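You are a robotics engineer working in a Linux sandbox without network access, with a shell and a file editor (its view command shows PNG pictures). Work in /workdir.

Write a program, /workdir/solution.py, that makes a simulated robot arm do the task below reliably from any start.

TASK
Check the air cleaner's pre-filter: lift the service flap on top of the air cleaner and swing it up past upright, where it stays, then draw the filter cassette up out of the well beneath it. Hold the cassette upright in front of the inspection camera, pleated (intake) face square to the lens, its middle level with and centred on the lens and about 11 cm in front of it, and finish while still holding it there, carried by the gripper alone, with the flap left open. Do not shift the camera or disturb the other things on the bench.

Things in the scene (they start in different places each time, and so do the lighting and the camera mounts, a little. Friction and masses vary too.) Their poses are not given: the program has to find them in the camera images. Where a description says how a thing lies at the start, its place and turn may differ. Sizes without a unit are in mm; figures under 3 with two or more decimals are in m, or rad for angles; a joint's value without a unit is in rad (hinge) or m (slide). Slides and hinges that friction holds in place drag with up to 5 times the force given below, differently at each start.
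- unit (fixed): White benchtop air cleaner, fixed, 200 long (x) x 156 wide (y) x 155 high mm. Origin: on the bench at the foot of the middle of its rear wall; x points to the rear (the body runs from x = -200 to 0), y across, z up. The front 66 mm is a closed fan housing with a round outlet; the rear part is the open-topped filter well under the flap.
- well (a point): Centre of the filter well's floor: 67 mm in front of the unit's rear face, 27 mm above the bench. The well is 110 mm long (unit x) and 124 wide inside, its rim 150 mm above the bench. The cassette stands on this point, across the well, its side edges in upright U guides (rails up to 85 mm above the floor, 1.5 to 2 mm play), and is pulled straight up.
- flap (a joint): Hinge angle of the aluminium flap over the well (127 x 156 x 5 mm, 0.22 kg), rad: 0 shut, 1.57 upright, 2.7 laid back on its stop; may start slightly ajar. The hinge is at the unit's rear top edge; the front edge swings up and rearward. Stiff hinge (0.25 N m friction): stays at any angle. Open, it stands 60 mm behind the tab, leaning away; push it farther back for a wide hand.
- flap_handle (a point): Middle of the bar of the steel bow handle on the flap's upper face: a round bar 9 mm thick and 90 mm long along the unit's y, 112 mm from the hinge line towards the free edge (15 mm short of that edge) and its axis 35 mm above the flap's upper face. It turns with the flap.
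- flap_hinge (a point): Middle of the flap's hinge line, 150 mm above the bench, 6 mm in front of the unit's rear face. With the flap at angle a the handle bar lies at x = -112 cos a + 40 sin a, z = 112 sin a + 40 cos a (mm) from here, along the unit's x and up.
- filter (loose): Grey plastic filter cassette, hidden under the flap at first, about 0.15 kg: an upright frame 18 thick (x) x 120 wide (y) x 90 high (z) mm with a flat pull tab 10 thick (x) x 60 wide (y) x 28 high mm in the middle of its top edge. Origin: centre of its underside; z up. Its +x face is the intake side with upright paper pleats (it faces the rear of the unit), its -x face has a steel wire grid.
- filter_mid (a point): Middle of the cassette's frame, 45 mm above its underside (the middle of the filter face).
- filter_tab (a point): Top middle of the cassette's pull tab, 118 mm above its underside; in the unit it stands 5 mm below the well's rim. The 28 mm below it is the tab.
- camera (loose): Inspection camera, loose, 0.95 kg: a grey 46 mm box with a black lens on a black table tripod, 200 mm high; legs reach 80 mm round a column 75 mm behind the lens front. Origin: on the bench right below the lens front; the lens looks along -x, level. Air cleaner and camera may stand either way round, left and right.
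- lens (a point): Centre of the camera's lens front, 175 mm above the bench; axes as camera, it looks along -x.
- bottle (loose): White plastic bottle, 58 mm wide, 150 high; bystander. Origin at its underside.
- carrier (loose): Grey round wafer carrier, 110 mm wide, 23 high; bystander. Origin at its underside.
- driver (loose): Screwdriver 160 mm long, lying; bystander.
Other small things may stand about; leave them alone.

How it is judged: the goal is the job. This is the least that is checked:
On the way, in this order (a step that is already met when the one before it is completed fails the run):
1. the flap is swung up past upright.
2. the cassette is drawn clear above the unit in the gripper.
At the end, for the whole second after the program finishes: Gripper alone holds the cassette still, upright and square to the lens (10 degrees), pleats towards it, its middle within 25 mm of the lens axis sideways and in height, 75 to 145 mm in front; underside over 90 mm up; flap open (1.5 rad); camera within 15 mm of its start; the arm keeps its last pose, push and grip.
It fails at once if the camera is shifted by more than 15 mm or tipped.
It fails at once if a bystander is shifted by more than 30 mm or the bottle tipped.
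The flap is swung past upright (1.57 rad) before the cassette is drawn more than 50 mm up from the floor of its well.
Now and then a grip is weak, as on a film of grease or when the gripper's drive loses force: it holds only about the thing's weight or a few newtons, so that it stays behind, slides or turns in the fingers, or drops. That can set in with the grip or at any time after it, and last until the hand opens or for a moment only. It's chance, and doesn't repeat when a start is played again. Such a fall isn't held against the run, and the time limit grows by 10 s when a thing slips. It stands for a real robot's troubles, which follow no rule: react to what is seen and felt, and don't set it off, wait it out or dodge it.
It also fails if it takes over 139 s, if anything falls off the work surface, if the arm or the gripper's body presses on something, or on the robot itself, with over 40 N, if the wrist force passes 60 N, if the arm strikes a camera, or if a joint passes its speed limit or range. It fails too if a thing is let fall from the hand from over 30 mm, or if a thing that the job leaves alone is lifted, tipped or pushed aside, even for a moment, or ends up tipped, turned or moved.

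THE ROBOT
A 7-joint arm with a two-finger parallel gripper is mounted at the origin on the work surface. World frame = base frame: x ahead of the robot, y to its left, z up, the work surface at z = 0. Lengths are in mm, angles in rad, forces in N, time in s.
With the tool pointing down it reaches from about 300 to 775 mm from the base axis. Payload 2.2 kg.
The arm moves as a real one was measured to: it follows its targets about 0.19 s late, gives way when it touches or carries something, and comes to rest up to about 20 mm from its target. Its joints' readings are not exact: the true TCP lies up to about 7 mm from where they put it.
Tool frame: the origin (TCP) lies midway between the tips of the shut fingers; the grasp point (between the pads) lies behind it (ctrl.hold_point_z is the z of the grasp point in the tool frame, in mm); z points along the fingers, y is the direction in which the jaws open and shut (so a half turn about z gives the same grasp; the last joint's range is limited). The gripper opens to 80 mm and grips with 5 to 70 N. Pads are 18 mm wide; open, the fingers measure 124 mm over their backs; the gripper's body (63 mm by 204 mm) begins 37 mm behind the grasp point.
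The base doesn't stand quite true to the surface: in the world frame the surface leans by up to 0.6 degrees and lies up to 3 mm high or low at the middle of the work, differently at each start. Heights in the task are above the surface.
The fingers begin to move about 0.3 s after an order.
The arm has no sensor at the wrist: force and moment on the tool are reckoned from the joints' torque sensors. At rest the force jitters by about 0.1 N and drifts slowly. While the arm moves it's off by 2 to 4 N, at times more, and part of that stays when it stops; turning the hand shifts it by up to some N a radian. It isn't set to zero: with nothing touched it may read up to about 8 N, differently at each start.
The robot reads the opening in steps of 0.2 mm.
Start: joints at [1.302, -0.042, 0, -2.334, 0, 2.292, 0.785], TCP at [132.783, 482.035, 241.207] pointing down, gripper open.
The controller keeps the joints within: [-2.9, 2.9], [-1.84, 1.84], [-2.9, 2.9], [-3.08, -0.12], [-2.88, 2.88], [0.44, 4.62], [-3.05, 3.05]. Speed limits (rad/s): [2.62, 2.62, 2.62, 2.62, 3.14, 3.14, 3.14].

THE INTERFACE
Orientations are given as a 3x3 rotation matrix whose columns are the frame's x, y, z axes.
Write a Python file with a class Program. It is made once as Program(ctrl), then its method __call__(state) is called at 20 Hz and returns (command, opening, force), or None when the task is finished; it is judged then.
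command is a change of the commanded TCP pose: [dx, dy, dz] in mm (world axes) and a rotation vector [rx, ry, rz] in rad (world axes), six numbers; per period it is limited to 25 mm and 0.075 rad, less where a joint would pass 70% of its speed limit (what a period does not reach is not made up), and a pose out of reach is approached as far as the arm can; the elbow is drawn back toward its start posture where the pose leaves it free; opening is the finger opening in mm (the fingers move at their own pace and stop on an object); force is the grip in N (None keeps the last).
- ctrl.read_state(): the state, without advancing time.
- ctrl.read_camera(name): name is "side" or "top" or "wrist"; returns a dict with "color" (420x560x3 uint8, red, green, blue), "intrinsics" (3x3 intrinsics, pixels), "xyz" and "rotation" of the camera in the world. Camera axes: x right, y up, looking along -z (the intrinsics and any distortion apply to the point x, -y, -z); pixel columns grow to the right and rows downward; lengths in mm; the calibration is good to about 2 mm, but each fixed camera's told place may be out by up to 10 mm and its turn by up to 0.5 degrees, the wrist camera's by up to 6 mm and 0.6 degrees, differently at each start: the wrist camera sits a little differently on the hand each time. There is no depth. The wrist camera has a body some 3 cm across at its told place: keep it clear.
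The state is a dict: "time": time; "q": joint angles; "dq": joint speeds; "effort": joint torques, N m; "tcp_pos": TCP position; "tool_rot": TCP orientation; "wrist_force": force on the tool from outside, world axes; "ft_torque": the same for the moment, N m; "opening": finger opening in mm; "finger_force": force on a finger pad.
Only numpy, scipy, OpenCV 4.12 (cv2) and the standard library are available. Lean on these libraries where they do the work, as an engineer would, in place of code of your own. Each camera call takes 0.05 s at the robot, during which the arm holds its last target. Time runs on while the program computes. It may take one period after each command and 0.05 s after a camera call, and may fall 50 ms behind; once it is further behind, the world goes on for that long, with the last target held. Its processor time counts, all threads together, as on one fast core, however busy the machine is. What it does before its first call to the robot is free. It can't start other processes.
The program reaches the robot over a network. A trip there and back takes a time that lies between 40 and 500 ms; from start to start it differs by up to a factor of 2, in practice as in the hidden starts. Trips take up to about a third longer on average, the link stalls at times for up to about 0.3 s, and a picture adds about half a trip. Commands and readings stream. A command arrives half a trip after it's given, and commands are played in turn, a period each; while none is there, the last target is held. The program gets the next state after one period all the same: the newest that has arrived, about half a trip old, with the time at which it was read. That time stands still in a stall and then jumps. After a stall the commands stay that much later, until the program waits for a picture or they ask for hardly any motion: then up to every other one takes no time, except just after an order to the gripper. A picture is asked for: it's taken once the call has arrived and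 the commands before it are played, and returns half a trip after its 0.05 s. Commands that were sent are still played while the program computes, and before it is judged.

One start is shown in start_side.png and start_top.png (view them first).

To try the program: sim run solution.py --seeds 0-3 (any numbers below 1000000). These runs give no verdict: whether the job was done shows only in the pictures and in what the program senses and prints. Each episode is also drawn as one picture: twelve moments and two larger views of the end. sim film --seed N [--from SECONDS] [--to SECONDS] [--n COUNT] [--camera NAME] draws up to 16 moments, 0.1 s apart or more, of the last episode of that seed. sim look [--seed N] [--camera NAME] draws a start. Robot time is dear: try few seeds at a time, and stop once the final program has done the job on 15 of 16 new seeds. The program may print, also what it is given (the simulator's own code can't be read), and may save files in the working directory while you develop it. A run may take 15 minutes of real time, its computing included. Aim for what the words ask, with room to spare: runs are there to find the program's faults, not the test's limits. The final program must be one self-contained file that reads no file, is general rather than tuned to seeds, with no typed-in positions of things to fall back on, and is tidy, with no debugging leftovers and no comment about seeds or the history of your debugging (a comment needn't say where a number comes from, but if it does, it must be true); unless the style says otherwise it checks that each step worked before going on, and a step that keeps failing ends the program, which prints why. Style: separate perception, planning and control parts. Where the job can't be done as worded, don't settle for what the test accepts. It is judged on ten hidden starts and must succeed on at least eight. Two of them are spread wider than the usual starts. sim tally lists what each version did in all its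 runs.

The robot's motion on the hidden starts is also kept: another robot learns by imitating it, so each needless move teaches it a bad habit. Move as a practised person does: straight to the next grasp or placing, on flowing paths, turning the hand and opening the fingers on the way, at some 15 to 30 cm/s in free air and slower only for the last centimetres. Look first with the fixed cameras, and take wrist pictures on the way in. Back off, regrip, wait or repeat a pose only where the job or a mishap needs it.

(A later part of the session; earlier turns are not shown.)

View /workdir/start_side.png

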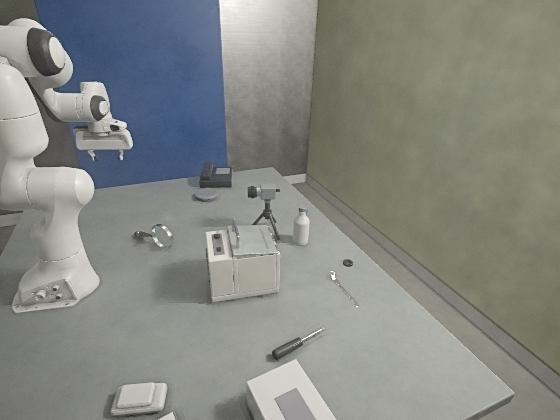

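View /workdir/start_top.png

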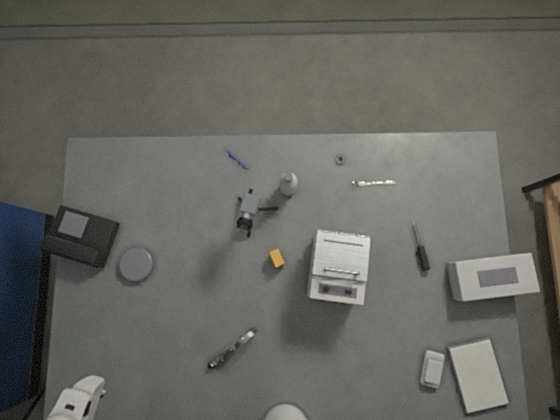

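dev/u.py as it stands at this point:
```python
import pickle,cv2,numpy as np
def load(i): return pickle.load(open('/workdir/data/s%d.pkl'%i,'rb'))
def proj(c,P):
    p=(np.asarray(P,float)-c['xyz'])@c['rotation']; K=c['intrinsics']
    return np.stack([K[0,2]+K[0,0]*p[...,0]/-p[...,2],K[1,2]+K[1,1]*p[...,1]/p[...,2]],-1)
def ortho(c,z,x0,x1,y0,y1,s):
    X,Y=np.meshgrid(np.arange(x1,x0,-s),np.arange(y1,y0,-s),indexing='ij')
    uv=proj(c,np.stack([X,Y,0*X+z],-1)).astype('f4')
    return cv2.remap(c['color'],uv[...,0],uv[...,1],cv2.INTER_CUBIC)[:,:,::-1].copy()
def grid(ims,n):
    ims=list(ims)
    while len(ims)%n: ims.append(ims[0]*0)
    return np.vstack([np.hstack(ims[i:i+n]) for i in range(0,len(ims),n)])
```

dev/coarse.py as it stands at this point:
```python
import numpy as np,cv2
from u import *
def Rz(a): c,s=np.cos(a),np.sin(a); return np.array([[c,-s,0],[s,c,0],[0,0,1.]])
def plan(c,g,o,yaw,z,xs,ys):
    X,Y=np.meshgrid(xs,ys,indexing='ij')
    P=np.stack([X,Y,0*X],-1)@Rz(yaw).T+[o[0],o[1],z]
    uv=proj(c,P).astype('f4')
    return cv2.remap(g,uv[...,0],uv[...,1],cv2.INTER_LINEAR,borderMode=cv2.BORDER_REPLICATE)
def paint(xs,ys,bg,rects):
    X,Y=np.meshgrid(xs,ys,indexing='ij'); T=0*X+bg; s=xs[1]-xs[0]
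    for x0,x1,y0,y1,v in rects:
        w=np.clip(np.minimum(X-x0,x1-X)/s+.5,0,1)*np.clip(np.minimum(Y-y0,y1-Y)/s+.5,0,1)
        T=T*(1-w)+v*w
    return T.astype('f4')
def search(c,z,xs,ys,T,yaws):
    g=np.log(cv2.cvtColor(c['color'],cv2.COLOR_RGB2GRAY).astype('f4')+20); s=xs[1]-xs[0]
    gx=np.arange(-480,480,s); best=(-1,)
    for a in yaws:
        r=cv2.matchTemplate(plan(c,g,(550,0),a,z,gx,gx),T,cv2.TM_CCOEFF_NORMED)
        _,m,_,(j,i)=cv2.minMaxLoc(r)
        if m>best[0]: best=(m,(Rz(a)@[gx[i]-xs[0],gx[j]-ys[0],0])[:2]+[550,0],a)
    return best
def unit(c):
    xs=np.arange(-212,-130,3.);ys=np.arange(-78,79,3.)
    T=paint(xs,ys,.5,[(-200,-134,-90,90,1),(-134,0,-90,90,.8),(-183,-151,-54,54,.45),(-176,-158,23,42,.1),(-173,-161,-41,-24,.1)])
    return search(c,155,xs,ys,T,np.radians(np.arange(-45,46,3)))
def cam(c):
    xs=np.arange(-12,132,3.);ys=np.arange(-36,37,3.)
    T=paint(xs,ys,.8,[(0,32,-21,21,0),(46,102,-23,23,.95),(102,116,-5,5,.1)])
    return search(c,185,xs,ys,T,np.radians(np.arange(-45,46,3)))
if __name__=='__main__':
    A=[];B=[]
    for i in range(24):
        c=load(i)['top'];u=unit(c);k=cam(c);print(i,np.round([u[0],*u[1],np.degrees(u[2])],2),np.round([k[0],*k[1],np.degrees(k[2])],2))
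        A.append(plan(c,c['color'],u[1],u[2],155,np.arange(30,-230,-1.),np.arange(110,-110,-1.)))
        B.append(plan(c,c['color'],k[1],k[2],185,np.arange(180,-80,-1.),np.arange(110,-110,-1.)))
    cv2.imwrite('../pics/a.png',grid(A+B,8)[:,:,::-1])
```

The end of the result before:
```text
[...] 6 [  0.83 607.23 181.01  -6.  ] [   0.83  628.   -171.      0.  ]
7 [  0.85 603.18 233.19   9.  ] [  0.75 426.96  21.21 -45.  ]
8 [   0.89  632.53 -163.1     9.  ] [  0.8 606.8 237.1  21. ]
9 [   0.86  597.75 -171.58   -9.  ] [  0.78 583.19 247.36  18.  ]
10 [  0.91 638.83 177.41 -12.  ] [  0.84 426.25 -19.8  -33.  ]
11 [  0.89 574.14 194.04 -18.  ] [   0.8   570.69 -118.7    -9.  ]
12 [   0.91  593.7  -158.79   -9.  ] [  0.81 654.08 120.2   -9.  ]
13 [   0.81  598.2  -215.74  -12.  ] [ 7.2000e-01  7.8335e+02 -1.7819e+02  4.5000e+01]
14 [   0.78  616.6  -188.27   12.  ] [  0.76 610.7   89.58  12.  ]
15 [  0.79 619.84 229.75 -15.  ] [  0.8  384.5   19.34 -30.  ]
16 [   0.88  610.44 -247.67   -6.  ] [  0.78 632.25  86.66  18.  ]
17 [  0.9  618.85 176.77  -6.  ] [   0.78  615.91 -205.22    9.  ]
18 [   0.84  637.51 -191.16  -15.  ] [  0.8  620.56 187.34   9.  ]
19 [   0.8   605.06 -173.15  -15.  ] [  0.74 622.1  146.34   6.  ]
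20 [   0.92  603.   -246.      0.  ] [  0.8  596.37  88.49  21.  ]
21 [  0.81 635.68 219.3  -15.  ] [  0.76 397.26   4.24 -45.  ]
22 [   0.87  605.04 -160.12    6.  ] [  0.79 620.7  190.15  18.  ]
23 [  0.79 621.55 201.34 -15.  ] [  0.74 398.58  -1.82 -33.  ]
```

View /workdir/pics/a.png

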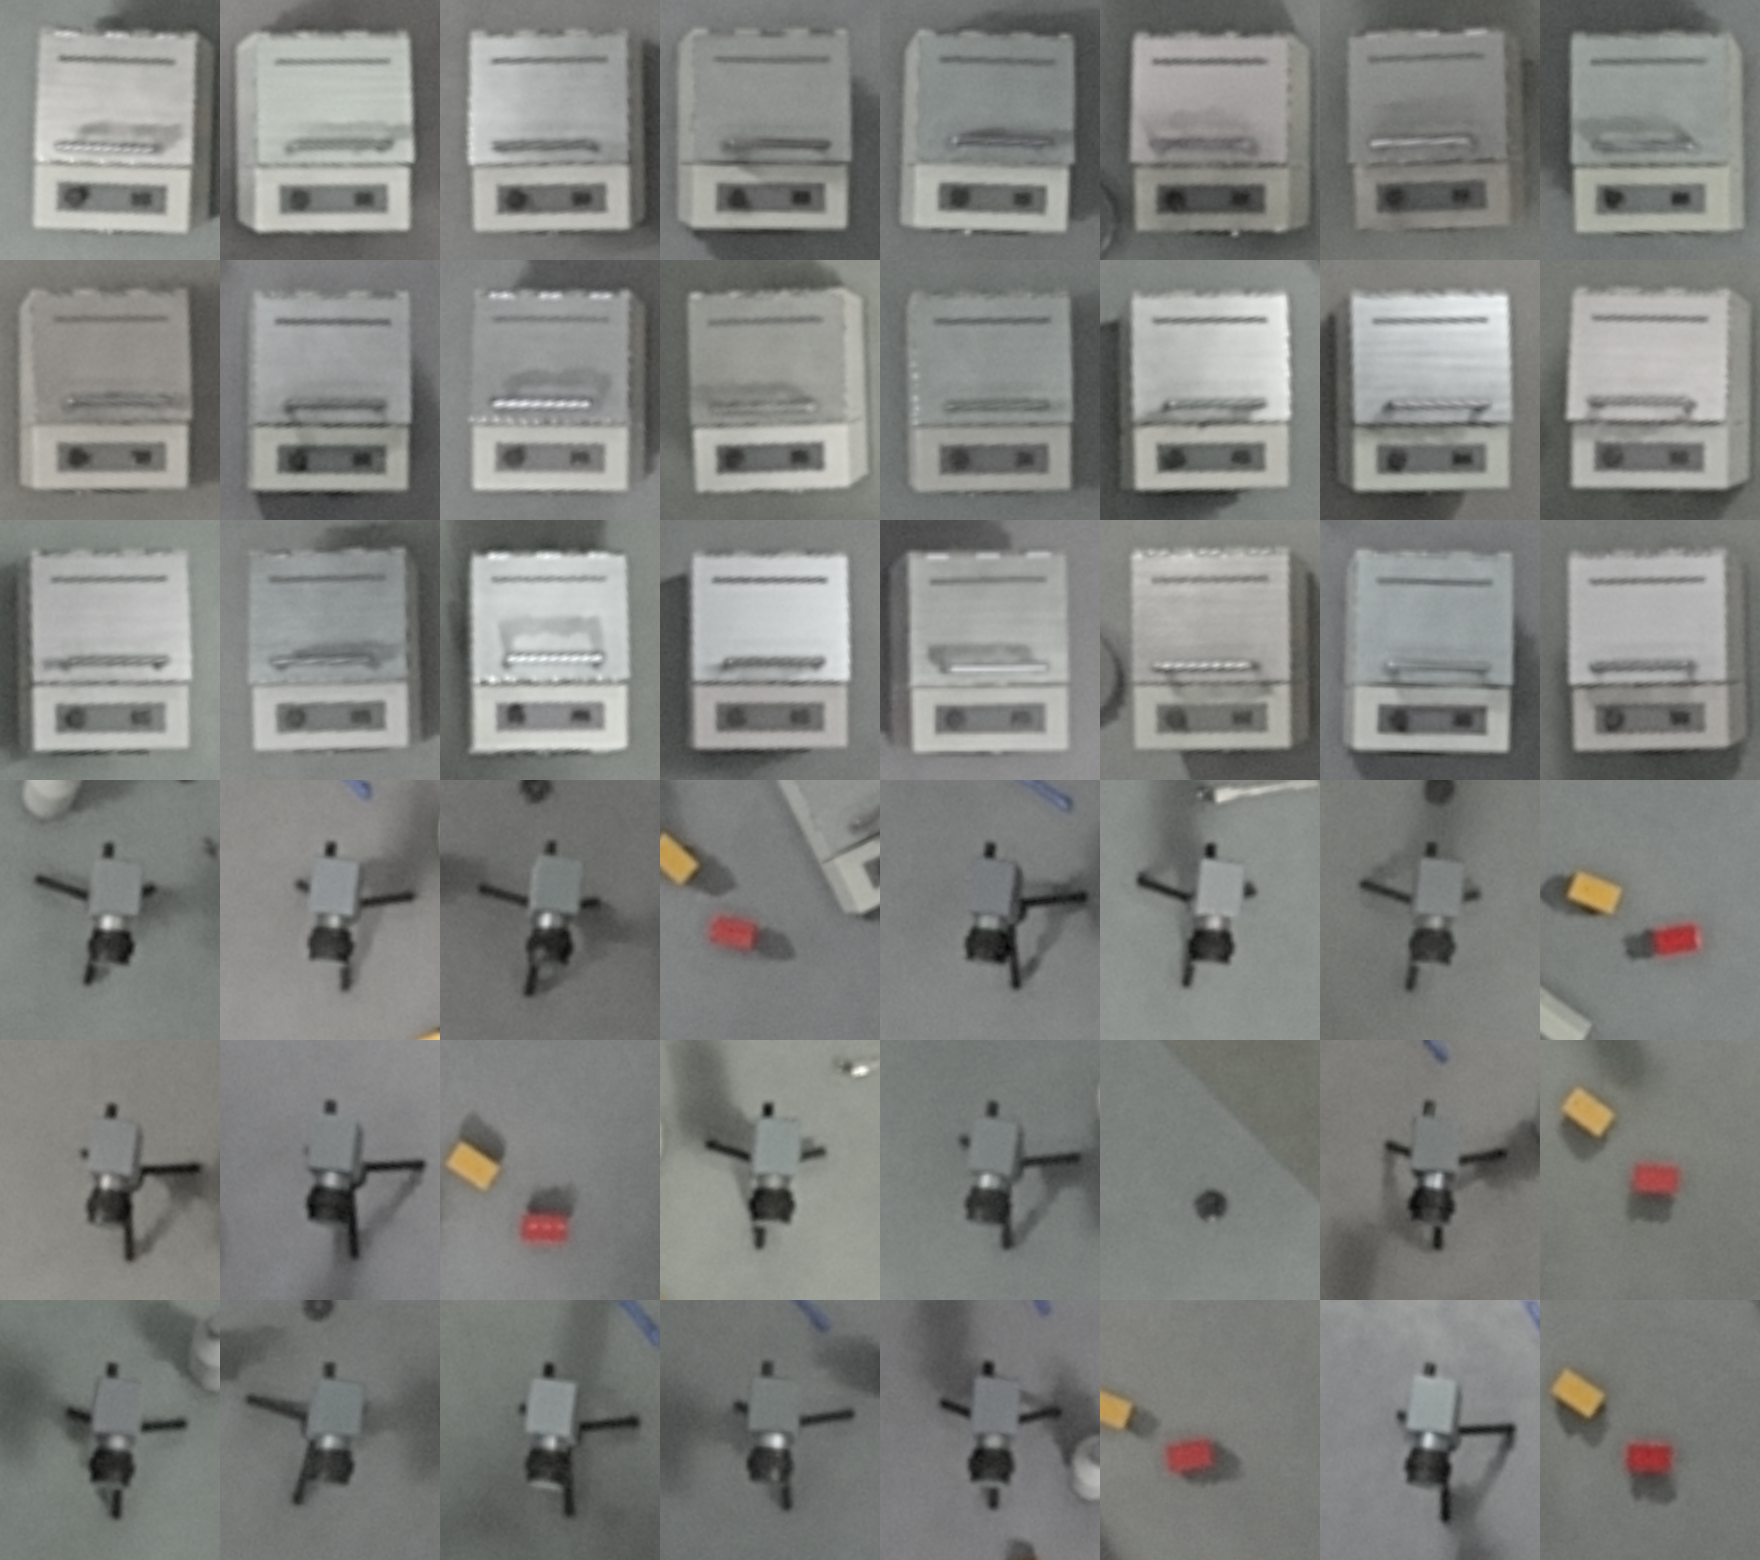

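```bash
cd /workdir/dev; cat > mk.py <<'E'
src=open('u.py').read().split('def ortho')[0]+open('coarse.py').read().split("if __name__")[0].replace('from u import *','')+'''
import time
from scipy.spatial.transform import Rotation as Ro
def tool(head,tilt=0):
    return Rz(head)@Ro.from_euler('y',-tilt).as_matrix()@np.diag([1,-1,-1.])
class Program:
    def __init__(s,c):
        s.c=c; s.g=s.run(); s.log=[]; s.pics=[]; s.op=80
    def __call__(s,st):
        s.st=st
        try: r=next(s.g)
        except StopIteration:
            pickle.dump((s.log,s.pics),open('/workdir/data/sv_%d.pkl'%time.time_ns(),'wb')); return None
        s.log.append((st,s.p.copy(),s.R.copy())); return r,s.op,20
    def go(s,p,R,wait=24):
        p0,R0=s.p,s.R; rv=Ro.from_matrix(R@R0.T).as_rotvec()
        n=int(20*max(np.linalg.norm(p-p0)/170,np.linalg.norm(rv)/.7,.6))
        for i in range(1,n+1):
            u=i/n;u=u*u*(3-2*u); q=p0+(p-p0)*u; d=q-s.p; Q=Ro.from_rotvec(rv*u).as_matrix()@R0
            w=Ro.from_matrix(Q@s.R.T).as_rotvec(); s.p,s.R=q,Q
            yield np.r_[d,w]
        if wait>0: s.pic()
        for i in range(wait): yield np.zeros(6)
        s.pic()
    def pic(s):
        a=s.c.read_state()['time']; w=s.c.read_camera('wrist'); w['st']=s.c.read_state(); w['t0']=a; s.pics.append(w)
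    def run(s):
        s.p=s.st['tcp_pos'].copy(); s.R=s.st['tool_rot'].copy()
        s.pic()
        t=s.c.read_camera('top'); _,u,ua=unit(t); _,k,ka=cam(t)
        U=lambda *p: Rz(ua)@p+[*u,0]; K=lambda *p: Rz(ka)@p+[*k,0]
        yield from s.go(s.p+[60,-30,90],s.R,0)
        yield from s.go(U(-150,0,310),tool(ua+np.pi/2))
        yield from s.go(U(-118,0,240),tool(ua+np.pi/2))
        yield from s.go(U(-100,0,270),tool(ua,.26))
        s.op=40
        yield from s.go(K(-110,0,330),tool(ka,.26))
        yield from s.go(K(-110,0,240),tool(ka,.26))
        yield from s.go(K(-60,70,260),tool(ka,.4))
        yield from s.go(K(-170,-50,170),tool(ka,.9))
'''
open('survey.py','w').write(src)
E
python3 mk.py; cd ..; sim run dev/survey.py --seeds 0-1; ls data | grep sv
```

```text
seed 0: ran (34.49 s, 0.51 s of it while the program computed)
  peaks (forces smoothed over 0.04 s; joint_speed as a share of its limit): {'wrist_N': 1.68, 'joint_speed': 0.7}
seed 1: ran (37.24 s, 0.22 s of it while the program computed)
  peaks (forces smoothed over 0.04 s; joint_speed as a share of its limit): {'wrist_N': 1.72, 'joint_speed': 0.7}
seed 0 drawn, picture: /workdir/pics/film_26_0.png
seed 1 drawn, picture: /workdir/pics/film_26_1.png
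2 run
sv_1799215324601561053.pkl
sv_1799215328973051267.pkl
```

```bash
cd /workdir/dev; i=0; for f in ../data/sv_1*; do mv $f ../data/sv$i.pkl; i=$((i+1)); done; python3 -c "import matplotlib" ; cat > v.py <<'E'
from u import *
from scipy.spatial.transform import Rotation as Ro
np.set_printoptions(precision=1,suppress=True,linewidth=200)
for k in (0,1):
    log,pics=pickle.load(open('../data/sv%d.pkl'%k,'rb'))
    cv2.imwrite('../pics/a%d.png'%k,grid([p['color'][:,:,::-1] for p in [pics[2]]+pics[3::2]+[pics[0]]],3))
    for p in pics: st=p['st'];print(p['t0'],st['time'],(p['xyz']-st['tcp_pos'])@st['tool_rot'])
    for i,(st,p,R) in enumerate(log):
        if i%6==0 and k==0: print(i,'%.2f'%st['time'],p,st['tcp_pos']-p,np.degrees(Ro.from_matrix(st['tool_rot']@R.T).as_rotvec()),st['wrist_force'],st['q'],st['opening'])
E
python3 v.py
```

View /workdir/pics/a0.png

View /workdir/pics/a1.png

View /workdir/pics/film_26_0.png

```text
0.0 0.5167 [ 67.7 -18.7 -90. ]
2.3917 3.2417 [ 72. -33. -66.]
5.4 6.225 [ 69.8 -28.8 -91.7]
7.4417 8.2333 [ 67.8 -18.7 -90.1]
8.8583 9.6583 [  67.1  -27.5 -117.3]
10.8333 11.6333 [ 67.7 -18.8 -90. ]
13.8333 14.6333 [ 67.4 -20.5 -89.4]
15.875 16.7083 [ 67.7 -18.7 -90. ]
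18.95 19.7583 [ 70.8 -25.9 -86.4]
20.9667 21.7167 [ 67.8 -18.7 -90.1]
22.3417 23.275 [  73.8  -19.1 -120.7]
24.4417 25.4667 [ 67.7 -18.7 -89.9]
26.0667 26.8333 [ 57.6   1.3 -88.3]
28.0333 28.8417 [ 67.7 -18.7 -90. ]
29.95 30.8583 [ 72.  -21.9 -88.8]
32.0917 32.9583 [ 67.8 -18.8 -89.9]
0 0.00 [133.7 481.3 240.3] [-1.   0.5 -1.5] [0. 0. 0.] [ 1.7  1.9 -3. ] [ 1.3 -0.   0.  -2.3 -0.   2.3  0.8] 80.52199999999999
6 2.04 [166.2 465.  289. ] [-33.5  16.7 -50.2] [ 0. -0.  0.] [ 1.7  1.8 -3.1] [ 1.3 -0.   0.  -2.3 -0.   2.3  0.8] 80.52199999999999
12 2.34 [192.7 451.8 328.8] [-60.  30. -90.] [0. 0. 0.] [ 1.8  1.9 -3.1] [ 1.3 -0.   0.  -2.3  0.   2.3  0.8] 80.52199999999999
18 3.48 [208.1 440.  327.8] [-17.2  16.7  -2.9] [ 1.1  0.3 -1.3] [ 2.   2.2 -4.3] [ 1.2 -0.2 -0.1 -2.2 -0.   2.1  0.7] 80.028
24 3.77 [247.9 409.4 325.2] [-57.1  47.2  -0.4] [ 1.1  0.3 -1.4] [ 2.   2.2 -4.3] [ 1.2 -0.2 -0.1 -2.2 -0.   2.1  0.7] 80.028
30 4.03 [302.7 367.4 321.7] [-110.2   88.4    3.1] [ 1.   0.3 -1.3] [ 1.3  2.8 -4. ] [ 1.2 -0.2 -0.1 -2.2 -0.   2.1  0.7] 80.028
36 4.36 [363.1 321.1 317.8] [-140.2  118.9    5.2] [ 0.6  0.2 -1.4] [ 0.5  2.7 -5. ] [ 1.2 -0.2 -0.1 -2.3 -0.   2.1  0.6] 80.028
42 4.67 [419.5 277.9 314.1] [-143.1  123.     5.1] [ 0.1  0.3 -1.5] [-0.1  3.1 -3.7] [ 1.1 -0.2 -0.2 -2.3 -0.   2.1  0.5] 80.028
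48 4.99 [462.4 244.9 311.3] [-125.8  104.5    6. ] [ 0.   0.6 -1.6] [ 0.4  2.6 -4.1] [ 1.  -0.2 -0.2 -2.3 -0.   2.1  0.3] 80.028
54 5.28 [482.6 229.5 310. ] [-96.5  68.    5.2] [ 0.4  0.9 -1.5] [ 0.8  1.4 -3.3] [ 1.  -0.2 -0.3 -2.3 -0.   2.1  0.2] 80.028
60 6.44 [483.  229.1 310. ] [-4.8 -2.3 -2. ] [-0.6 -0.  -0.9] [ 1.4  2.7 -4.2] [ 0.8 -0.  -0.3 -2.1 -0.   2.1 -0. ] 80.028
66 6.74 [483.  229.1 310. ] [-4.7 -2.3 -2. ] [-0.6 -0.  -0.9] [ 1.4  2.7 -4.1] [ 0.8 -0.  -0.3 -2.1 -0.   2.1 -0. ] 80.028
72 7.04 [483.  229.1 310. ] [-4.9 -2.  -1.9] [-0.6 -0.  -0.8] [ 1.4  2.7 -4.2] [ 0.8 -0.  -0.3 -2.1 -0.   2.1 -0. ] 80.028
78 7.34 [483.  229.1 310. ] [-4.9 -2.  -1.7] [-0.6 -0.  -0.9] [ 1.5  2.6 -4.3] [ 0.8 -0.  -0.3 -2.1 -0.   2.1 -0. ] 80.028
84 8.40 [494.7 226.  283.7] [-16.4   1.   24.7] [-0.6 -0.1 -0.9] [ 1.6  2.6 -4.2] [ 0.7 -0.  -0.2 -2.1 -0.   2.1 -0. ] 80.028
90 8.76 [513.3 221.  241.4] [-35.1   6.   66.9] [-0.6 -0.1 -0.9] [ 1.6  2.7 -4.1] [ 0.7 -0.  -0.2 -2.1 -0.   2.1 -0. ] 80.028
96 9.84 [513.9 220.9 240. ] [-3.5 -1.8 -4.2] [-1.   0.2 -0.9] [ 1.2  1.1 -3.4] [ 0.6  0.1 -0.2 -2.1  0.   2.2 -0.1] 80.028
102 10.13 [513.9 220.9 240. ] [-3.1 -1.5 -3.6] [-1.   0.1 -0.9] [ 1.1  0.8 -3.4] [ 0.6  0.1 -0.2 -2.1  0.   2.2 -0.1] 80.028
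108 10.45 [513.9 220.9 240. ] [-3.2 -1.3 -3.7] [-0.9  0.2 -0.8] [ 1.1  0.9 -3.4] [ 0.6  0.1 -0.2 -2.1  0.   2.2 -0.1] 80.028
114 10.74 [513.9 220.9 240. ] [-3.2 -1.1 -3.9] [-0.8  0.2 -0.8] [ 1.2  0.9 -3.2] [ 0.6  0.1 -0.2 -2.1  0.   2.2 -0.1] 80.028
120 11.82 [514.5 220.7 241. ] [-3.9 -0.5 -5.1] [-0.8  0.9  2.2] [ 1.1  1.  -3.3] [ 0.5  0.1 -0.1 -2.1  0.   2.2 -0.1] 80.028
126 12.07 [516.5 220.2 244.5] [-5.9  0.1 -8.6] [-1.7  2.6 12.6] [ 1.1  0.9 -3.4] [ 0.5  0.1 -0.1 -2.1  0.   2.2 -0.1] 80.028
132 12.42 [519.5 219.4 249.6] [ -8.6   0.5 -13.6] [-3.1  5.1 27.7] [ 0.7  1.2 -3.6] [ 0.5  0.1 -0.1 -2.1  0.   2.3 -0.1] 80.028
138 12.74 [522.9 218.5 255.5] [ -6.3   0.5 -17.6] [-4.1  6.8 39.3] [ 1.7  2.  -3.4] [ 0.5  0.1 -0.1 -2.1  0.   2.3 -0. ] 80.028
144 13.01 [526.3 217.5 261.3] [ -2.9   4.1 -20. ] [-4.4  7.8 45.2] [ 3.3  1.2 -3. ] [ 0.5  0.1 -0.1 -2.1  0.   2.3  0.2] 80.028
150 13.33 [529.1 216.8 266.2] [ -0.7   5.3 -19.1] [-3.6  7.4 41.8] [ 2.1  0.1 -3.4] [ 0.5  0.1 -0.1 -2.2 -0.   2.4  0.5] 80.028
156 13.63 [530.9 216.3 269.3] [  0.6   3.9 -16. ] [-3.1  6.1 33.4] [ 3.5 -1.  -3.6] [ 0.5  0.1 -0.1 -2.2 -0.1  2.4  0.9] 80.028
162 14.72 [531.3 216.2 270. ] [ 4.4  2.6 -6. ] [-0.3  1.   0.8] [ 3.8 -2.9 -2.9] [ 0.5  0.1 -0.1 -2.2 -0.2  2.4  1.6] 80.028
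168 15.00 [531.3 216.2 270. ] [ 4.5  2.6 -6. ] [-0.3  1.   0.7] [ 3.8 -2.9 -2.9] [ 0.5  0.1 -0.1 -2.2 -0.2  2.4  1.6] 80.028
174 15.31 [531.3 216.2 270. ] [ 4.4  2.6 -6. ] [-0.3  1.   0.7] [ 3.9 -2.9 -2.8] [ 0.5  0.1 -0.1 -2.2 -0.2  2.4  1.6] 80.028
180 15.62 [531.3 216.2 270. ] [ 4.2  3.1 -6. ] [-0.2  1.   0.7] [ 4.  -3.  -2.9] [ 0.5  0.1 -0.1 -2.2 -0.2  2.4  1.6] 80.028
186 16.71 [531.1 214.  270.3] [ 4.5  5.3 -6.4] [-0.2  1.1  0.6] [ 4.  -2.9 -2.8] [ 0.5  0.1 -0.1 -2.2 -0.2  2.4  1.6] 80.028
192 17.05 [527.7 184.2 275. ] [  7.9  35.1 -11.1] [-0.2  1.  -1.5] [ 3.9 -3.1 -2.9] [ 0.5  0.1 -0.1 -2.2 -0.2  2.4  1.6] 80.028
198 17.34 [521.4 128.1 283.8] [ 14.2  91.  -19.8] [-0.3  1.  -5.5] [ 3.9 -2.9 -3. ] [ 0.5  0.1 -0.1 -2.2 -0.2  2.4  1.6] 80.028
204 17.59 [513.4  56.6 295. ] [ 22.7 156.3 -30. ] [ -0.3   1.  -11.1] [ 3.5 -2.5 -3.9] [ 0.5  0.1 -0.1 -2.2 -0.2  2.4  1.6] 71.63
210 17.92 [504.8 -19.4 306.9] [ 30.  190.5 -35.3] [ -1.    0.6 -14.3] [ 4.5 -1.2 -3.2] [ 0.4  0.  -0.1 -2.3 -0.2  2.4  1.5] 41.495999999999995
216 18.26 [497.  -89.1 317.9] [ 31.5 186.2 -34. ] [ -1.3   0.7 -14.3] [ 4.  -1.9 -2.8] [ 0.4 -0.1 -0.2 -2.3 -0.2  2.5  1.3] 40.014
222 18.50 [ 491.1 -141.6  326.1] [ 30.1 176.1 -31.8] [ -1.2   0.8 -13.9] [ 4.8 -1.8 -1.6] [ 0.3 -0.2 -0.2 -2.4 -0.1  2.5  1. ] 40.014
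228 18.82 [ 488.3 -165.9  329.9] [ 23.6 117.4 -22.3] [-0.9 -0.2 -9.9] [ 4.2 -0.7 -2.9] [ 0.2 -0.2 -0.3 -2.4 -0.1  2.5  0.7] 40.014
234 19.93 [ 488.3 -166.5  330. ] [-1.   0.4 -3.3] [-0.5 -0.8 -1.1] [ 5.1  0.6 -2.1] [ 0.1 -0.2 -0.5 -2.4  0.   2.4  0.2] 40.014
240 20.27 [ 488.3 -166.5  330. ] [-1.   0.4 -3.3] [-0.5 -0.8 -1. ] [ 5.1  0.4 -2. ] [ 0.1 -0.2 -0.5 -2.4  0.   2.4  0.2] 40.014
246 20.52 [ 488.3 -166.5  330. ] [-0.8  1.3 -2.9] [-0.4 -0.8 -1. ] [ 5.4  0.1 -2.1] [ 0.1 -0.2 -0.4 -2.4  0.   2.4  0.2] 40.014
252 20.87 [ 488.3 -166.5  330. ] [-0.9  1.5 -2.3] [-0.4 -0.8 -1. ] [ 5.4  0.1 -2.2] [ 0.1 -0.2 -0.4 -2.4  0.1  2.4  0.2] 40.014
258 21.98 [ 488.3 -166.5  296.1] [-1.1  1.2 31.1] [-0.5 -0.8 -1. ] [ 5.5  0.3 -2. ] [-0.  -0.2 -0.3 -2.4  0.1  2.4  0.2] 40.014
264 22.15 [ 488.3 -166.5  241.8] [-1.1  1.2 85.5] [-0.5 -0.8 -1. ] [ 5.4  0.4 -2.1] [-0.  -0.2 -0.3 -2.4  0.1  2.4  0.2] 40.014
270 23.48 [ 488.3 -166.5  240. ] [-0.3  1.  -3.7] [-0.   1.1 -0.7] [ 3.9 -0.9 -2.2] [-0.1 -0.1 -0.3 -2.4  0.2  2.6  0.1] 40.014
276 23.77 [ 488.3 -166.5  240. ] [-0.3  0.9 -3.6] [-0.   1.1 -0.7] [ 4.  -0.9 -2.1] [-0.1 -0.1 -0.3 -2.4  0.2  2.6  0.1] 40.014
282 24.06 [ 488.3 -166.5  240. ] [-0.3  1.  -3.6] [ 0.   1.1 -0.7] [ 4.  -1.  -2.4] [-0.1 -0.1 -0.3 -2.4  0.2  2.6  0.1] 40.014
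288 24.35 [ 488.3 -166.5  240. ] [-0.2  1.  -3.3] [ 0.   1.  -0.7] [ 4.2 -1.  -2.3] [-0.1 -0.1 -0.3 -2.4  0.2  2.6  0.1] 40.014
294 25.67 [ 501.2 -136.8  247.5] [-13.  -28.7 -10.3] [-0.6  3.9 -0.7] [ 4.  -1.  -2.4] [-0.1 -0.1 -0.2 -2.4  0.2  2.6  0.1] 40.014
300 25.97 [521.9 -89.2 259.6] [-33.7 -76.4 -22.4] [-1.6  8.6 -0.7] [ 3.9 -1.  -2.3] [-0.1 -0.1 -0.2 -2.4  0.2  2.6  0.1] 40.014
306 26.92 [522.6 -87.6 260. ] [ 5.4 -1.4 -5.5] [-0.4  1.   1.3] [ 3.8 -2.3 -2.7] [-0.1 -0.1 -0.1 -2.5  0.3  2.7  0.1] 40.014
312 27.34 [522.6 -87.6 260. ] [ 5.3 -1.5 -5.4] [-0.4  0.9  1.3] [ 4.  -2.  -2.6] [-0.1 -0.1 -0.1 -2.5  0.3  2.7  0.1] 40.014
318 27.68 [522.6 -87.6 260. ] [ 5.3 -1.5 -5.4] [-0.4  0.9  1.3] [ 3.9 -1.9 -2.7] [-0.1 -0.1 -0.1 -2.5  0.3  2.7  0.1] 40.014
324 27.96 [522.6 -87.6 260. ] [ 5.3 -1.5 -5.4] [-0.4  0.9  1.3] [ 3.9 -2.  -2.8] [-0.1 -0.1 -0.1 -2.5  0.3  2.7  0.1] 40.014
330 29.10 [ 510.8 -107.7  247.1] [17.1 18.6  7.5] [-1.3  4.9  1.2] [ 3.8 -2.  -2.6] [-0.1 -0.1 -0.1 -2.5  0.3  2.7  0.1] 40.014
336 29.37 [ 478.3 -162.7  211.8] [49.6 73.6 42.8] [-3.7 15.9  1.2] [ 4.  -2.  -2.6] [-0.1 -0.1 -0.1 -2.5  0.3  2.7  0.1] 40.014
342 29.68 [ 447.8 -214.5  178.6] [ 78.9 121.4  73.5] [-4.6 24.6 -0.1] [ 5.6  0.2 -1.9] [-0.1 -0.1 -0.1 -2.5  0.4  2.8  0. ] 40.014
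348 30.91 [ 440.  -227.9  170. ] [10.5 20.7 12.7] [-0.7  6.  -0.4] [ 4.  -0.9  0.6] [-0.1 -0.  -0.4 -2.6  1.7  2.7 -1.5] 40.014
354 31.23 [ 440.  -227.9  170. ] [10.6 20.7 12.7] [-0.7  6.  -0.4] [ 4.1 -0.9  0.5] [-0.1 -0.  -0.4 -2.6  1.7  2.7 -1.5] 40.014
360 31.50 [ 440.  -227.9  170. ] [10.6 20.7 12.7] [-0.7  6.  -0.4] [ 4.1 -1.   0.5] [-0.1 -0.  -0.4 -2.6  1.7  2.7 -1.5] 40.014
366 31.82 [ 440.  -227.9  170. ] [11.7 23.1 12.7] [-0.7  6.  -0.2] [ 3.9 -1.3  0.6] [-0.1 -0.  -0.4 -2.6  1.7  2.7 -1.5] 40.014
0.0 0.5667 [ 67.7 -18.7 -90. ]
2.3333 3.2333 [ 73.7 -34.2 -62.5]
7.4667 8.3583 [ 72.7 -21.1 -91.2]
9.5917 10.425 [ 67.8 -18.6 -90.1]
11.1167 11.975 [  67.9  -28.  -117.5]
13.175 14.0333 [ 67.8 -18.7 -90. ]
16.275 17.1917 [ 67.4 -20.7 -89.1]
18.3583 19.2833 [ 67.7 -18.7 -90. ]
21.3167 22.3083 [ 67.4 -10.7 -87.3]
23.525 24.425 [ 67.7 -18.6 -90.2]
24.9833 25.925 [  72.2  -18.6 -115.8]
27.0917 28.0417 [ 67.7 -18.6 -89.9]
28.6583 29.55 [ 56.8  -3.1 -93.7]
30.75 31.625 [ 67.7 -18.6 -90. ]
32.6833 33.5667 [ 78.5 -27.1 -86.7]
34.7667 35.6917 [ 67.7 -18.6 -90. ]
Traceback (most recent call last):
  File "<string>", line 1, in <module>
    import matplotlib
ModuleNotFoundError: No module named 'matplotlib'
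```

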